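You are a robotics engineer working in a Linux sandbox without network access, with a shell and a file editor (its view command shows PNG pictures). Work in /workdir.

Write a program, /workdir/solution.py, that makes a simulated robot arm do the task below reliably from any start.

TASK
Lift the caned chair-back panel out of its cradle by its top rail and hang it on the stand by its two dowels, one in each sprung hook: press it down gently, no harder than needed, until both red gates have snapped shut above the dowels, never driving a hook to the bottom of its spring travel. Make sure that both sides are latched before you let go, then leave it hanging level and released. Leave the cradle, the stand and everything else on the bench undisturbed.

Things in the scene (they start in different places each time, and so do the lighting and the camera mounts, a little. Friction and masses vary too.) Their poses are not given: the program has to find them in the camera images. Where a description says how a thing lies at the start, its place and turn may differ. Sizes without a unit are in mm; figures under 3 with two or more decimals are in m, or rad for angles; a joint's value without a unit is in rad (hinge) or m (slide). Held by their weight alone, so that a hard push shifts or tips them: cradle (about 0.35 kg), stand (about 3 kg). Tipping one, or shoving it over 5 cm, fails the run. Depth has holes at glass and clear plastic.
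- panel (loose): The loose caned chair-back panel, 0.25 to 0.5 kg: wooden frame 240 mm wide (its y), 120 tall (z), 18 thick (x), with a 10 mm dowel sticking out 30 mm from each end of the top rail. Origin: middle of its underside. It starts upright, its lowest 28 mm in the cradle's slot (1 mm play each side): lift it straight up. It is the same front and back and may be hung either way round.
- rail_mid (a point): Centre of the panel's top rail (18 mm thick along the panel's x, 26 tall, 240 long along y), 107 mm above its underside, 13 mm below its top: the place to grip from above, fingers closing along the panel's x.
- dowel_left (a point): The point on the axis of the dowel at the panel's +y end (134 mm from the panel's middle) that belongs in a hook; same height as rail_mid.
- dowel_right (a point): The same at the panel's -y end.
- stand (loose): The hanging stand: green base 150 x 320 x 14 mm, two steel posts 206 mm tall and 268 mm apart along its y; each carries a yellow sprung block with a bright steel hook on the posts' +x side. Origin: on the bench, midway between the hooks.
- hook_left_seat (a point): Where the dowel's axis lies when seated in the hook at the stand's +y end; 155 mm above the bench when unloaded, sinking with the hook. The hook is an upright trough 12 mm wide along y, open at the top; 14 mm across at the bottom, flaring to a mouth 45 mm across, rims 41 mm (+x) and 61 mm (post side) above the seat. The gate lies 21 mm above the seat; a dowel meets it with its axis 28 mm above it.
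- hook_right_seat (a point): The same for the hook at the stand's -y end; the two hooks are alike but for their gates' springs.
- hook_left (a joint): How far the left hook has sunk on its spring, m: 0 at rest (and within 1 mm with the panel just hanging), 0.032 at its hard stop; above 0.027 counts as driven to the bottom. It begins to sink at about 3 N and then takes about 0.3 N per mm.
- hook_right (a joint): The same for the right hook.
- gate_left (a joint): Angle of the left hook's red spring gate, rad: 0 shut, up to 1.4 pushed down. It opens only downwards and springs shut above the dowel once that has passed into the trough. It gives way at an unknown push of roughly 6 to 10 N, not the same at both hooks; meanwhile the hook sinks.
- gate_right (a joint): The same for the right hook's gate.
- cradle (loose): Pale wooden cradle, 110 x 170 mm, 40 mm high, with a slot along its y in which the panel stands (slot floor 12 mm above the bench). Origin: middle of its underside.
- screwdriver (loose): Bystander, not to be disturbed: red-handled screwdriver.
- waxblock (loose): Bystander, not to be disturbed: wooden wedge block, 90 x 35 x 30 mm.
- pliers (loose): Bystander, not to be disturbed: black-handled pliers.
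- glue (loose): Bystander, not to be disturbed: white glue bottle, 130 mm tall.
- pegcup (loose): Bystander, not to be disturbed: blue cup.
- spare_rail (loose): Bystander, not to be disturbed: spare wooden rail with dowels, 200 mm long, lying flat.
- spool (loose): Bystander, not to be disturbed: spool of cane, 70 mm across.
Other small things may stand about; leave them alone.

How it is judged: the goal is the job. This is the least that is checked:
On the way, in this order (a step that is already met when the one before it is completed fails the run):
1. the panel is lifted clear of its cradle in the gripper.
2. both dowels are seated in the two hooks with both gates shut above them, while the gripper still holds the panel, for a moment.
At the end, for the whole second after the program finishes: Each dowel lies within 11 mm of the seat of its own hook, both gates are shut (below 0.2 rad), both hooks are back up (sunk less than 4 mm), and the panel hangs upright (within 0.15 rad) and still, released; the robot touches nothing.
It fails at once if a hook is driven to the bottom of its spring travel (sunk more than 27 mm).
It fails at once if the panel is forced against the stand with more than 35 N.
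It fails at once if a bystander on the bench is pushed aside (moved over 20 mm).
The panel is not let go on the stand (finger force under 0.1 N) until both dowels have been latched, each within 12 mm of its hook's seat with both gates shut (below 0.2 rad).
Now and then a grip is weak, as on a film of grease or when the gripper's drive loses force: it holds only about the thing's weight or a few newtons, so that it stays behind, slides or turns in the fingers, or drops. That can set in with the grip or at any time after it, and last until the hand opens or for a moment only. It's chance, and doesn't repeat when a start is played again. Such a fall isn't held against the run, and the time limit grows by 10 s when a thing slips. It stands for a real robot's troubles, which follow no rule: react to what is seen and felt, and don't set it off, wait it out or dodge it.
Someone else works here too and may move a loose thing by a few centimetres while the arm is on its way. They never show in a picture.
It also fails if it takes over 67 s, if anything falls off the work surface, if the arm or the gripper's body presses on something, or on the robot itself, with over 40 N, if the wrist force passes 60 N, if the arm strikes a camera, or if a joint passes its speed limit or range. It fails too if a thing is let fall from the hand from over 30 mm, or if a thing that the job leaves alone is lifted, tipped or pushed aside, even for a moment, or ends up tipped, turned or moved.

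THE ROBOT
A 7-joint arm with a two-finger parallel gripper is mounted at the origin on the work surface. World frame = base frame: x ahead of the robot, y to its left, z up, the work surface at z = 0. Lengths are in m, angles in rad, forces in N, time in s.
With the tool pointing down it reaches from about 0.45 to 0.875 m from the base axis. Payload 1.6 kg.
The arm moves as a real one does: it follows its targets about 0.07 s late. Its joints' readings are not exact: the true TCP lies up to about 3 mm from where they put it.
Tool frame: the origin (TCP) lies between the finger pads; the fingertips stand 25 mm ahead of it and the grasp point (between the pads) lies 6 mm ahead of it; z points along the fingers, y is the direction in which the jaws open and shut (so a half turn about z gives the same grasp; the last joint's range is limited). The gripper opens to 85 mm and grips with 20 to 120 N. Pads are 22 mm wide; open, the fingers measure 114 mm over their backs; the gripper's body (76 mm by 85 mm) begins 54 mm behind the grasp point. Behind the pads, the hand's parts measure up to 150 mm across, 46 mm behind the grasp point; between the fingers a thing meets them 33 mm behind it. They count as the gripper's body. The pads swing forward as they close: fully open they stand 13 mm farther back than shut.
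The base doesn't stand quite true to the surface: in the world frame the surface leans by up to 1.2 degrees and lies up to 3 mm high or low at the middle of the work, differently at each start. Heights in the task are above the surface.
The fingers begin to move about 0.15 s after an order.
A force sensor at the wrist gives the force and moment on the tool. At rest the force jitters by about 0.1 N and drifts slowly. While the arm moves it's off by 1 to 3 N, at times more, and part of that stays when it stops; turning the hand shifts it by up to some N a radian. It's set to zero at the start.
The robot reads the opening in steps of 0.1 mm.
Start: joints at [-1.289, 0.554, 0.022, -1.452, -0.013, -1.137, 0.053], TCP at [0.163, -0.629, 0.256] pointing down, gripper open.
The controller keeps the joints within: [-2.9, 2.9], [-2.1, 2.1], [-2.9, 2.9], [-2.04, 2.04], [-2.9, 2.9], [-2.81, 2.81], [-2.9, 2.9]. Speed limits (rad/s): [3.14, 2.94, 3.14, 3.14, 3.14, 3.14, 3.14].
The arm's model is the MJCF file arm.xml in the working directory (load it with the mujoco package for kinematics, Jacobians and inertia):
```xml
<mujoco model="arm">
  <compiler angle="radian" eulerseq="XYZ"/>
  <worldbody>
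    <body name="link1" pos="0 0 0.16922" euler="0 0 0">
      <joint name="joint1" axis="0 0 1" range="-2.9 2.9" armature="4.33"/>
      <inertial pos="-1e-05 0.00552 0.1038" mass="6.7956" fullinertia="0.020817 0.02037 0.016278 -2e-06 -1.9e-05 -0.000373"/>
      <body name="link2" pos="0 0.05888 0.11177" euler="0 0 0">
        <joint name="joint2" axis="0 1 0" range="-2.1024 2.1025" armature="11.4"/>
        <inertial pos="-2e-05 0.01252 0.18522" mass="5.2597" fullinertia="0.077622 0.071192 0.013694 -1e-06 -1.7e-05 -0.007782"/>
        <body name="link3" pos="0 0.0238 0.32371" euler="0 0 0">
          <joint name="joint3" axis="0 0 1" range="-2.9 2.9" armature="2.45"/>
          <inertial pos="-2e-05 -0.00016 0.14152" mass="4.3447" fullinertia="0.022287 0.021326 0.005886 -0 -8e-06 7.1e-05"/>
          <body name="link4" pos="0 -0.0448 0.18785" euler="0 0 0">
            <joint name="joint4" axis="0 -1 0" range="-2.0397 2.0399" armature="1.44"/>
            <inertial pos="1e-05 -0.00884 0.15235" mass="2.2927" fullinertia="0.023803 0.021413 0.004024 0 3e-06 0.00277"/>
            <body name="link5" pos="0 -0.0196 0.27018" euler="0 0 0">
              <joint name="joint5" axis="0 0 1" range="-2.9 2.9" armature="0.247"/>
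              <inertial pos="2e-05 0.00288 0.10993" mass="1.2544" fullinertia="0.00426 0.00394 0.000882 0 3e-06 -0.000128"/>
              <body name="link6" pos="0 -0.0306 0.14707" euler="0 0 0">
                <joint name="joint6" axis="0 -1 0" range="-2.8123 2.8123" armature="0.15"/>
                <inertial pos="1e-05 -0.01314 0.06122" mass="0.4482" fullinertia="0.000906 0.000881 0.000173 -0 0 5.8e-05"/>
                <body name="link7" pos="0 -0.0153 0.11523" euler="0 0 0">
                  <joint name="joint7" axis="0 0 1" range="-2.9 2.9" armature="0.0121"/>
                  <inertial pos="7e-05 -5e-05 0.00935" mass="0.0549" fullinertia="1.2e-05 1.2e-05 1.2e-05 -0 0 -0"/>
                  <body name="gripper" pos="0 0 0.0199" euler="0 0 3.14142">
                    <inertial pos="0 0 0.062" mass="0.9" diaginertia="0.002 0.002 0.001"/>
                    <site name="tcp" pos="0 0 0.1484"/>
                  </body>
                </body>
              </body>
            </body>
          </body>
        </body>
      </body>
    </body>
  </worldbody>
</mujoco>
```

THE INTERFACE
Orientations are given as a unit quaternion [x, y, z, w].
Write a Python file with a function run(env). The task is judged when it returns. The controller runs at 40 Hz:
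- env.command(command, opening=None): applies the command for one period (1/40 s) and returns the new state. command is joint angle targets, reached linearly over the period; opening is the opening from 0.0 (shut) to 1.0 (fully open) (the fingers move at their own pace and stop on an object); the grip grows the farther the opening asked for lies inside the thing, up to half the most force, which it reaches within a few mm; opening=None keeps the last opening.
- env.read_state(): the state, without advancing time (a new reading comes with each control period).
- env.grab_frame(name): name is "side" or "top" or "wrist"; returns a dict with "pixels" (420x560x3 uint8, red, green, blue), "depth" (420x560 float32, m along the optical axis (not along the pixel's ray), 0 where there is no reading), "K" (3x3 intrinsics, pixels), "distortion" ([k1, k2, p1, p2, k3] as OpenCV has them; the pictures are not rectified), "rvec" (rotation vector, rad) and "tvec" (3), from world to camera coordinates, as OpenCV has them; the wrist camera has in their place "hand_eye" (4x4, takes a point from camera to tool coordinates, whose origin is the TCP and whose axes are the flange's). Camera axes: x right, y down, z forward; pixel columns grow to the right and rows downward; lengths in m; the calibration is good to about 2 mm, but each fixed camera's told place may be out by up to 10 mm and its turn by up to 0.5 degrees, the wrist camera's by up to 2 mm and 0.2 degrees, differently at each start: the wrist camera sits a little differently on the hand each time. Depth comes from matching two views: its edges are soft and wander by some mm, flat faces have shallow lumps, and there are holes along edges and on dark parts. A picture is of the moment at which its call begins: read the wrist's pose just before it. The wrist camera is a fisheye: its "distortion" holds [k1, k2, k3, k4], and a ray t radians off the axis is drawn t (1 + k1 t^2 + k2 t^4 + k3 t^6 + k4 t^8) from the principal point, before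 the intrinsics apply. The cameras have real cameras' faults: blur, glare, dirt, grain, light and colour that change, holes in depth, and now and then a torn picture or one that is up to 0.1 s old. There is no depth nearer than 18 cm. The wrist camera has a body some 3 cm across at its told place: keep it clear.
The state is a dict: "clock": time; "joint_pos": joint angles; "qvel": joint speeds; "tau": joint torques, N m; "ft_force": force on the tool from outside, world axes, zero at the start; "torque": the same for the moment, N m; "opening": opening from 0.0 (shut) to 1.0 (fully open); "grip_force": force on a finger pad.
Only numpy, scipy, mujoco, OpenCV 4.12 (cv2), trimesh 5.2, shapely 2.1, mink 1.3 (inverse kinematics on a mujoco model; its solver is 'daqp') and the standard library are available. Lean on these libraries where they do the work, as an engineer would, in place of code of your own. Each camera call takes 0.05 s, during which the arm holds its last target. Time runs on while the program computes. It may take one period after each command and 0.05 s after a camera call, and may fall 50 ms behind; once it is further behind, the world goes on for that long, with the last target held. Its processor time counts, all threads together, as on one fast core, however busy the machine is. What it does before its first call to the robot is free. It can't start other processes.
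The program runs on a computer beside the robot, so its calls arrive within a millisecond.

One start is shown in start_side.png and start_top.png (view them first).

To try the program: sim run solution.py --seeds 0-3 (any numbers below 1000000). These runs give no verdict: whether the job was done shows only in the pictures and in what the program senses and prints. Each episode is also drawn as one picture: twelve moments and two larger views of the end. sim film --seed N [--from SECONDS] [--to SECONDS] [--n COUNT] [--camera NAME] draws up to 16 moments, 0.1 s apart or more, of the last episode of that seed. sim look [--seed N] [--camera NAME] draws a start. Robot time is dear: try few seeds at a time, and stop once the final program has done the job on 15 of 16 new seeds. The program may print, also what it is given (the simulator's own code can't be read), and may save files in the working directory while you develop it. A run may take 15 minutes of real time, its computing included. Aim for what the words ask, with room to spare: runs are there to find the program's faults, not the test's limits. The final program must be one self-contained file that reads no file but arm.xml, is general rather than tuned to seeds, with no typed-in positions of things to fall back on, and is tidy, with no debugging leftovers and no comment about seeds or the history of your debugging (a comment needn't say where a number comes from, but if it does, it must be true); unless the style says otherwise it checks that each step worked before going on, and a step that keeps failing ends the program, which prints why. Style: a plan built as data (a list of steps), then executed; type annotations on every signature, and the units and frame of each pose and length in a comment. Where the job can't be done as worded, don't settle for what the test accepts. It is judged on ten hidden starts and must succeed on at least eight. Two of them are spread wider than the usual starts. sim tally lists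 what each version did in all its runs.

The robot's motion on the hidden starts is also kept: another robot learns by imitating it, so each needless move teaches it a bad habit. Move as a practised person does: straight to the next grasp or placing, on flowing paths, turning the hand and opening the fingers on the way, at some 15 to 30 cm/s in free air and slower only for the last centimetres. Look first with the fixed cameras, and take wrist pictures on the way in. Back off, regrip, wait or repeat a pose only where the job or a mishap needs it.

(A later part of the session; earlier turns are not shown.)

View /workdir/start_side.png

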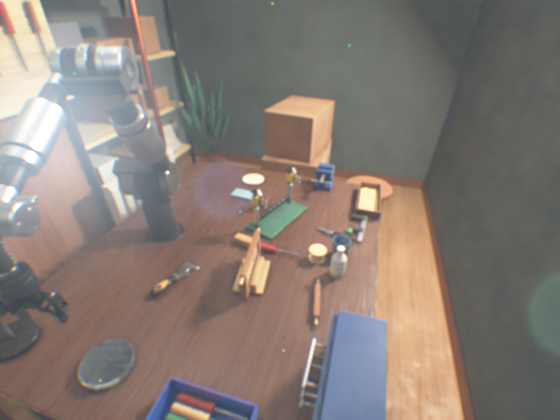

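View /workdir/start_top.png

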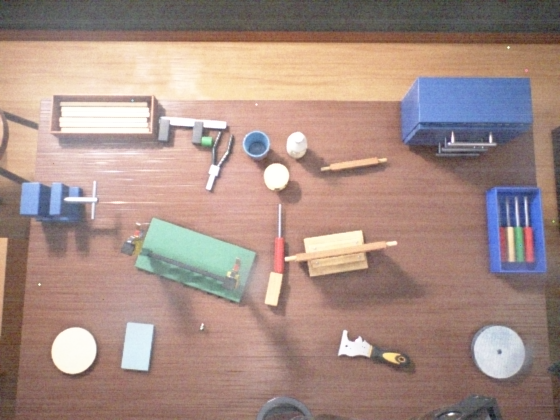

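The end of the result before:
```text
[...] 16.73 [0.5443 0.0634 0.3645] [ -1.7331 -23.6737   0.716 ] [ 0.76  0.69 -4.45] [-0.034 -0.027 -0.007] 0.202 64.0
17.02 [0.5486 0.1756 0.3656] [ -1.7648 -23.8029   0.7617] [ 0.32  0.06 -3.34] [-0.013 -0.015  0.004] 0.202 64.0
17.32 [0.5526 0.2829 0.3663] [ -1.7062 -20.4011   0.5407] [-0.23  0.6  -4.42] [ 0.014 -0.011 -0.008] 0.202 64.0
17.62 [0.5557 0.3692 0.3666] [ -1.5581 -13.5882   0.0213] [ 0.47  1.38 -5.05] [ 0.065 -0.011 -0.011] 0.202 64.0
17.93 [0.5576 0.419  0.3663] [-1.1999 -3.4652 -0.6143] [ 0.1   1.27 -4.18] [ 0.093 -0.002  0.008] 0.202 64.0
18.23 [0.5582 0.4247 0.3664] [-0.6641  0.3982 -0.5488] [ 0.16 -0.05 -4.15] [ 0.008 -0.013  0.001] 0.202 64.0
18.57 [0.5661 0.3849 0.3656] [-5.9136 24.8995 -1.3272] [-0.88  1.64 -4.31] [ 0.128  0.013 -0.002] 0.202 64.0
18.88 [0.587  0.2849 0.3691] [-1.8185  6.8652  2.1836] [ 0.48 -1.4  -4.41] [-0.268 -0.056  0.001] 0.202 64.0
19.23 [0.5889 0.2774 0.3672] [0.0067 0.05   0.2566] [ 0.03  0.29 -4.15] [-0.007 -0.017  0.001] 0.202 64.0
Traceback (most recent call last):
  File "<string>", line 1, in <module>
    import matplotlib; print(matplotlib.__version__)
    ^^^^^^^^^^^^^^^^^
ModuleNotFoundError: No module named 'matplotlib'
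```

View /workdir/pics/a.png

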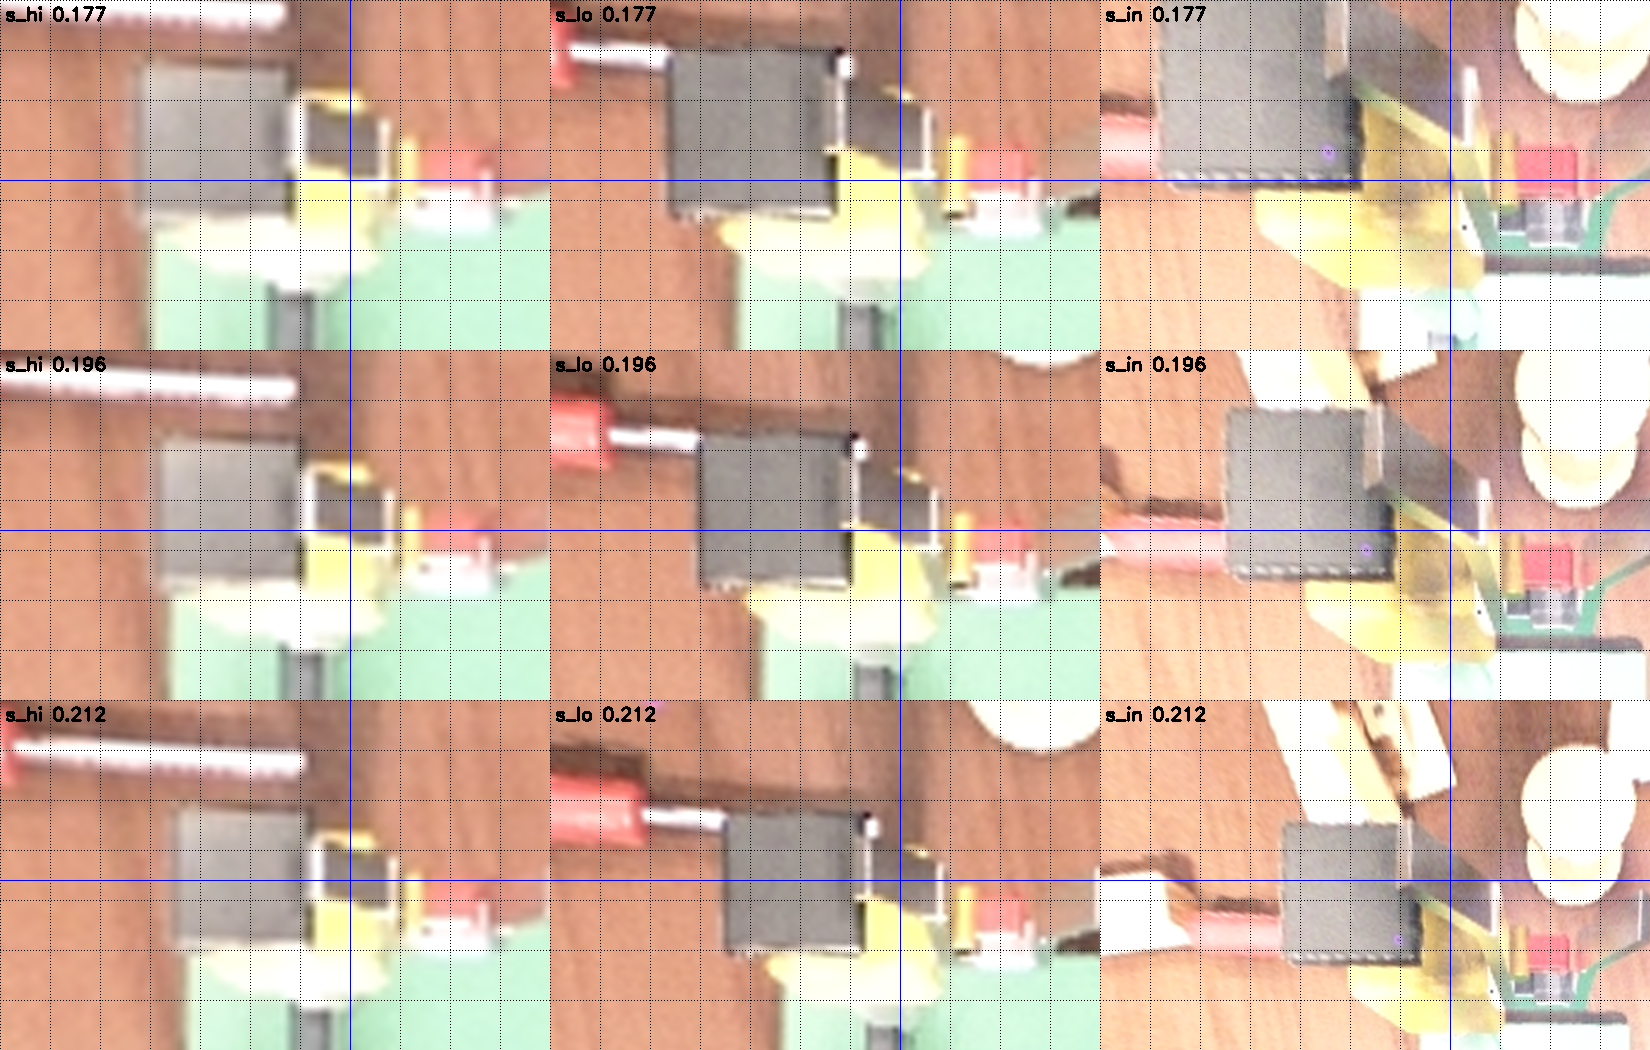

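```bash
cd /workdir; python - <<'E'
import pickle,numpy as np,sys
np.set_printoptions(precision=4,suppress=True,linewidth=170)
from scipy.spatial.transform import Rotation as Rot
d=pickle.load(open('data/survey_0.00365.pkl','rb'))
for l in d['log']:
    if 12.5<l['clock']<14.3: print('%.2f'%l['clock'],l['T'][:3,3],(Rot.from_matrix(l['T'][:3,:3]@l['cmd'][:3,:3].T).as_rotvec()*1e3).round(1),l['ft_force'].round(2),l['torque'].round(3),'%.3f %.1f'%(l['opening'],l['grip_force']))
import mujoco
from scipy.optimize import minimize
m=mujoco.MjModel.from_xml_path('arm.xml');D=mujoco.MjData(m)
def fk(q):
    D.qpos[:]=q;mujoco.mj_kinematics(m,D);return D.site_xpos[0].copy(),D.site_xmat[0].reshape(3,3).copy()
for z in(.11,.14,.2,.3,.35):
  for b in (0.001,.5,1.2):
    r=minimize(lambda q:fk(q)[0][0],[0,.3,0,-1.9,0,-.9,0],bounds=[(-2,2),(-2,2),(-b,b),(-2.02,0),(-2,2),(-2.8,2.8),(-1,1)],constraints={'type':'eq','fun':lambda q:np.r_[fk(q)[0][1:]-[0,z],fk(q)[1][:2,2]]});print(z,b,round(r.fun,4),r.x.round(2))
E
```

```text
12.53 [ 0.5372 -0.1467  0.1145] [0.4 0.1 0.1] [ 1.03 -0.28 -0.06] [ 0.006 -0.035  0.   ] 0.700 0.0
12.55 [ 0.5372 -0.1467  0.1145] [0.3 0.1 0.1] [ 1.13 -0.35  0.14] [-0.014 -0.041  0.005] 0.700 0.0
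12.57 [ 0.5372 -0.1467  0.1145] [0.3 0.  0.1] [ 1.12 -0.34  0.1 ] [-0.014 -0.031 -0.006] 0.700 0.0
12.60 [ 0.5372 -0.1467  0.1145] [ 0.3 -0.   0.1] [ 1.31 -0.38  0.06] [-0.024 -0.03  -0.004] 0.700 0.0
12.62 [ 0.5372 -0.1467  0.1146] [ 0.3 -0.   0.1] [ 1.15 -0.36  0.03] [-0.007 -0.027  0.005] 0.700 0.0
12.65 [ 0.5372 -0.1467  0.1145] [0.3 0.  0.1] [ 1.18 -0.34  0.08] [-0.007 -0.057  0.   ] 0.700 0.0
12.68 [ 0.5372 -0.1467  0.1145] [0.3 0.  0.1] [ 1.16 -0.35 -0.14] [-0.004 -0.046 -0.   ] 0.671 0.0
12.70 [ 0.5372 -0.1468  0.1146] [ 0.3 -0.   0.1] [ 1.18 -0.27 -0.18] [-0.015 -0.038  0.001] 0.632 0.0
12.72 [ 0.5372 -0.1467  0.1145] [ 0.3 -0.   0.2] [ 1.09 -0.23 -0.05] [-0.007 -0.04  -0.007] 0.589 0.0
12.75 [ 0.5372 -0.1467  0.1145] [ 0.3 -0.   0.1] [ 1.01 -0.39 -0.04] [-0.008 -0.044  0.008] 0.546 0.0
12.78 [ 0.5372 -0.1467  0.1146] [ 0.3 -0.   0.2] [ 1.02 -0.36 -0.11] [-0.011 -0.018 -0.013] 0.502 0.0
12.80 [ 0.5372 -0.1467  0.1145] [0.3 0.  0.1] [ 1.11 -0.26 -0.03] [ 0.001 -0.035  0.005] 0.457 0.0
12.82 [ 0.5372 -0.1467  0.1145] [0.3 0.  0.2] [ 1.39 -0.24 -0.03] [0.008 0.015 0.005] 0.413 0.4
12.85 [ 0.5372 -0.1468  0.1145] [0.2 0.1 0.2] [ 1.12 -0.43  0.36] [0.009 0.047 0.014] 0.369 0.4
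12.88 [ 0.5372 -0.1468  0.1146] [0.1 0.  0.4] [ 1.01 -0.33  0.07] [-0.027 -0.031  0.01 ] 0.325 0.0
12.90 [ 0.5371 -0.1468  0.1145] [0.1 0.2 0.4] [-0.34 -0.08  0.4 ] [0.018 0.145 0.003] 0.281 0.3
12.93 [ 0.5371 -0.1468  0.1146] [0.1 0.3 0.4] [-1.86  0.09  3.97] [0.132 0.665 0.025] 0.238 2.3
12.95 [ 0.5368 -0.1468  0.1147] [0.2 1.3 0.6] [-2.82 -0.17  9.87] [0.207 1.069 0.048] 0.208 57.3
12.97 [ 0.5368 -0.1468  0.1147] [0.1 1.4 0.7] [ 0.07 -0.58  2.91] [ 0.033  0.29  -0.008] 0.205 57.2
13.00 [ 0.5368 -0.1468  0.1147] [0.1 1.2 0.7] [-0.46 -0.19  0.75] [0.089 0.329 0.004] 0.205 57.4
13.03 [ 0.5368 -0.1468  0.1147] [0.1 1.2 0.7] [-0.39  0.48 -0.38] [-0.242  0.325 -0.005] 0.205 57.7
13.05 [ 0.5368 -0.1468  0.1147] [0.1 1.1 0.7] [-0.34 -2.46  3.25] [0.844 0.275 0.002] 0.205 58.4
13.07 [ 0.5362 -0.1467  0.1145] [0.4 2.7 0.9] [-5.43 -0.42 -7.26] [-0.694  1.062  0.027] 0.203 59.3
13.10 [ 0.5367 -0.1469  0.1146] [-0.1  1.1  0.1] [ 2.99 -0.23 -0.59] [-0.042 -0.447 -0.068] 0.203 64.1
13.12 [ 0.5373 -0.1468  0.1146] [-0.3 -0.8  0.5] [ 3.67  0.51 -4.07] [ 0.116 -0.406 -0.123] 0.203 64.1
13.15 [ 0.5373 -0.147   0.1146] [-0.5 -1.1  0.6] [ 1.99 -0.1  -4.36] [-0.256 -0.077  0.046] 0.203 65.9
13.18 [ 0.5373 -0.1469  0.1146] [-0.5 -1.1  0.8] [ 2.67  0.92 -5.18] [-0.265 -0.134  0.075] 0.203 66.2
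13.20 [ 0.5373 -0.1469  0.1146] [-0.5 -1.1  0.7] [ 2.2   1.68 -4.22] [-0.021 -0.079  0.035] 0.203 66.2
13.22 [ 0.5373 -0.147   0.1146] [-0.6 -1.   0.8] [ 1.83 -0.24 -3.36] [ 0.014 -0.119  0.064] 0.203 66.2
13.25 [ 0.5373 -0.1469  0.1146] [-0.6 -1.   0.7] [ 2.25  1.37 -2.53] [ 0.054 -0.128  0.009] 0.203 66.6
13.28 [ 0.5373 -0.1469  0.1146] [-0.6 -1.1  0.7] [ 2.66  1.13 -1.96] [ 0.263 -0.186  0.011] 0.203 66.7
13.30 [ 0.5373 -0.147   0.1146] [-0.6 -0.9  0.7] [ 2.2   0.45 -2.76] [ 0.288 -0.176  0.018] 0.203 66.6
13.32 [ 0.5373 -0.147   0.1146] [-0.7 -1.   0.6] [ 2.12  0.41 -2.39] [ 0.45  -0.206 -0.032] 0.202 66.8
13.35 [ 0.5373 -0.147   0.1146] [-0.8 -1.   0.6] [ 1.62 -0.4  -2.72] [ 0.522 -0.275 -0.005] 0.202 66.9
13.38 [ 0.5373 -0.147   0.1146] [-0.8 -1.   0.6] [ 0.94 -1.41 -2.39] [ 0.674 -0.275 -0.029] 0.202 67.6
13.40 [ 0.5373 -0.147   0.1146] [-0.8 -1.   0.5] [ 0.98 -1.61 -3.04] [ 0.568 -0.321 -0.055] 0.202 67.6
13.43 [ 0.5373 -0.147   0.1146] [-0.8 -0.9  0.5] [ 1.01 -2.1  -3.73] [ 0.27  -0.215 -0.065] 0.202 67.1
13.45 [ 0.5373 -0.147   0.1146] [-0.8 -0.9  0.6] [ 0.32 -1.87 -2.43] [ 0.296 -0.086 -0.07 ] 0.202 67.1
13.47 [ 0.5373 -0.147   0.1146] [-0.8 -0.9  0.6] [ 0.95 -1.95 -2.63] [ 0.256 -0.163 -0.077] 0.202 66.9
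13.50 [ 0.5373 -0.147   0.1146] [-0.9 -0.9  0.6] [ 0.49 -2.32 -3.1 ] [ 0.426 -0.169 -0.075] 0.202 67.5
13.53 [ 0.5373 -0.147   0.1146] [-0.9 -0.9  0.6] [ 0.16 -2.4  -2.67] [ 0.514 -0.112 -0.046] 0.202 67.7
13.55 [ 0.5373 -0.147   0.1146] [-0.9 -1.   0.6] [ 0.4  -2.12 -3.1 ] [ 0.357 -0.178 -0.063] 0.202 67.6
13.57 [ 0.5373 -0.147   0.1146] [-0.9 -1.   0.6] [ 0.5  -2.36 -2.75] [ 0.422 -0.108 -0.07 ] 0.202 67.4
13.60 [ 0.5374 -0.147   0.1146] [-0.9 -1.1  0.6] [ 0.67 -2.17 -3.9 ] [ 0.262 -0.072 -0.075] 0.202 67.0
13.62 [ 0.5374 -0.1471  0.1146] [-0.9 -1.1  0.7] [ 0.78 -1.89 -3.22] [ 0.25  -0.084 -0.068] 0.202 66.9
13.65 [ 0.5374 -0.1471  0.1147] [-1.  -1.2  0.7] [ 0.66 -2.07 -3.06] [ 0.303 -0.08  -0.052] 0.202 67.2
13.68 [ 0.5374 -0.1471  0.1147] [-1.  -1.2  0.7] [ 0.36 -2.15 -3.19] [ 0.449 -0.044 -0.044] 0.202 67.5
13.70 [ 0.5375 -0.1471  0.1147] [-1.  -1.3  0.7] [ 0.74 -1.55 -3.51] [-0.069 -0.036 -0.084] 0.202 67.1
13.72 [ 0.5375 -0.1471  0.1147] [-0.9 -1.3  0.9] [ 0.26 -1.62 -4.79] [-0.063  0.053 -0.01 ] 0.202 67.0
13.75 [ 0.5375 -0.1471  0.1147] [-0.9 -1.4  1. ] [ 0.56 -1.05 -5.75] [-0.497  0.024 -0.02 ] 0.202 67.4
13.82 [ 0.5376 -0.1471  0.1147] [-0.9 -1.5  1.2] [ 0.71  0.09 -5.88] [-0.535  0.058  0.029] 0.202 67.6
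13.85 [ 0.5376 -0.1471  0.1148] [-1.1 -1.6  1.1] [ 1.15 -6.72 -1.29] [ 0.68  -0.198 -0.032] 0.202 64.1
13.88 [ 0.5376 -0.1471  0.1148] [-1.1 -1.4  1.1] [ 0.07  0.87 -9.9 ] [-1.626  0.11  -0.107] 0.202 67.0
13.90 [ 0.5376 -0.1471  0.1149] [-0.8 -1.1  0.6] [ 2.3   5.61 -5.84] [-0.74  -0.044  0.064] 0.202 67.6
13.93 [ 0.5374 -0.147   0.1153] [-0.5 -0.4  0.8] [ 2.02 -1.4   0.58] [ 1.638 -0.257  0.049] 0.202 67.7
13.95 [ 0.5373 -0.147   0.116 ] [-0.6  0.2  1. ] [-0.12 -6.3  -2.04] [ 0.745 -0.222 -0.069] 0.202 66.9
13.97 [ 0.5372 -0.147   0.117 ] [-0.5  0.8  0.9] [  0.33  -0.66 -10.36] [-1.665 -0.055 -0.076] 0.202 67.2
14.00 [ 0.5372 -0.1469  0.1184] [-0.2  1.1  0.5] [ 2.93  6.05 -7.17] [-1.04  -0.184  0.019] 0.202 67.8
14.03 [ 0.5372 -0.1469  0.1202] [0.  1.3 0.7] [ 2.36  0.46 -1.24] [ 1.359 -0.388  0.078] 0.202 68.3
14.05 [ 0.5371 -0.1469  0.1224] [-0.1  1.5  1. ] [ 0.79 -5.88 -0.23] [ 1.299 -0.308  0.018] 0.202 67.2
14.07 [ 0.5371 -0.147   0.125 ] [-0.2  1.5  1. ] [ 0.59 -3.36 -9.58] [-1.052 -0.095 -0.084] 0.202 67.8
14.10 [ 0.5371 -0.1469  0.1279] [-0.1  1.5  0.5] [ 1.79  4.69 -9.55] [-1.723 -0.06  -0.032] 0.202 67.7
14.12 [ 0.5371 -0.1468  0.131 ] [0.2 1.3 0.4] [ 2.88  4.68 -4.21] [ 0.16  -0.216  0.088] 0.202 68.5
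14.15 [ 0.5371 -0.1468  0.1344] [0.2 1.1 0.7] [ 1.6  -2.06  1.19] [ 1.749 -0.28   0.081] 0.202 67.9
14.18 [ 0.5371 -0.1469  0.1381] [-0.1  1.   0.9] [ 0.03 -6.14 -1.4 ] [ 0.827 -0.113 -0.015] 0.202 67.5
14.20 [ 0.5371 -0.1469  0.1419] [-0.2  0.9  0.7] [  0.02  -2.09 -10.56] [-1.282  0.075 -0.078] 0.202 68.3
14.22 [ 0.5371 -0.1468  0.1459] [0.  0.7 0.5] [ 1.26  0.12 -4.91] [ 0.007 -0.017  0.013] 0.202 64.0
14.25 [ 0.5371 -0.1468  0.1501] [-0.   0.5  0.5] [ 1.27 -0.6  -4.9 ] [-0.027 -0.045  0.006] 0.202 64.0
14.28 [ 0.5371 -0.1468  0.1544] [-0.1  0.3  0.5] [ 1.13 -0.74 -4.81] [-0.026 -0.023 -0.001] 0.202 64.0
0.11 0.001 0.4883 [ 0.06  0.49 -0.   -2.02  0.   -0.63  0.  ]
0.11 0.5 0.4397 [ 0.44  0.58 -0.5  -2.02  0.45 -0.65  0.  ]
0.11 1.2 0.393 [ 0.8   1.01 -1.2  -2.02  1.15 -1.04  0.  ]
0.14 0.001 0.4804 [ 0.06  0.43 -0.   -2.02  0.   -0.69  0.  ]
0.14 0.5 0.4342 [ 0.45  0.51 -0.5  -2.02  0.37 -0.7   0.  ]
0.14 1.2 0.3861 [ 0.82  0.91 -1.2  -2.02  1.04 -1.02 -0.  ]
0.2 0.001 0.4583 [ 0.06  0.3  -0.   -2.02  0.   -0.82  0.  ]
0.2 0.5 0.416 [ 0.48  0.36 -0.5  -2.02  0.24 -0.81  0.  ]
0.2 1.2 0.3671 [ 0.91  0.7  -1.2  -2.02  0.8  -1.    0.  ]
0.3 0.001 0.3995 [ 0.07  0.07 -0.   -2.02  0.   -1.05  0.  ]
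0.3 0.5 0.3607 [ 0.57  0.09 -0.5  -2.02  0.05 -1.04 -0.  ]
0.3 1.2 0.3212 [ 1.23  0.24 -1.2  -2.02  0.26 -1.05 -0.  ]
0.35 0.001 0.3561 [ 0.08 -0.06 -0.   -2.02 -0.   -1.18  0.  ]
0.35 0.5 0.3177 [ 0.66 -0.08 -0.5  -2.02 -0.04 -1.19  0.  ]
0.35 1.2 0.299 [ 1.33 -0.16 -0.96 -2.02 -0.14 -1.22  0.  ]
```

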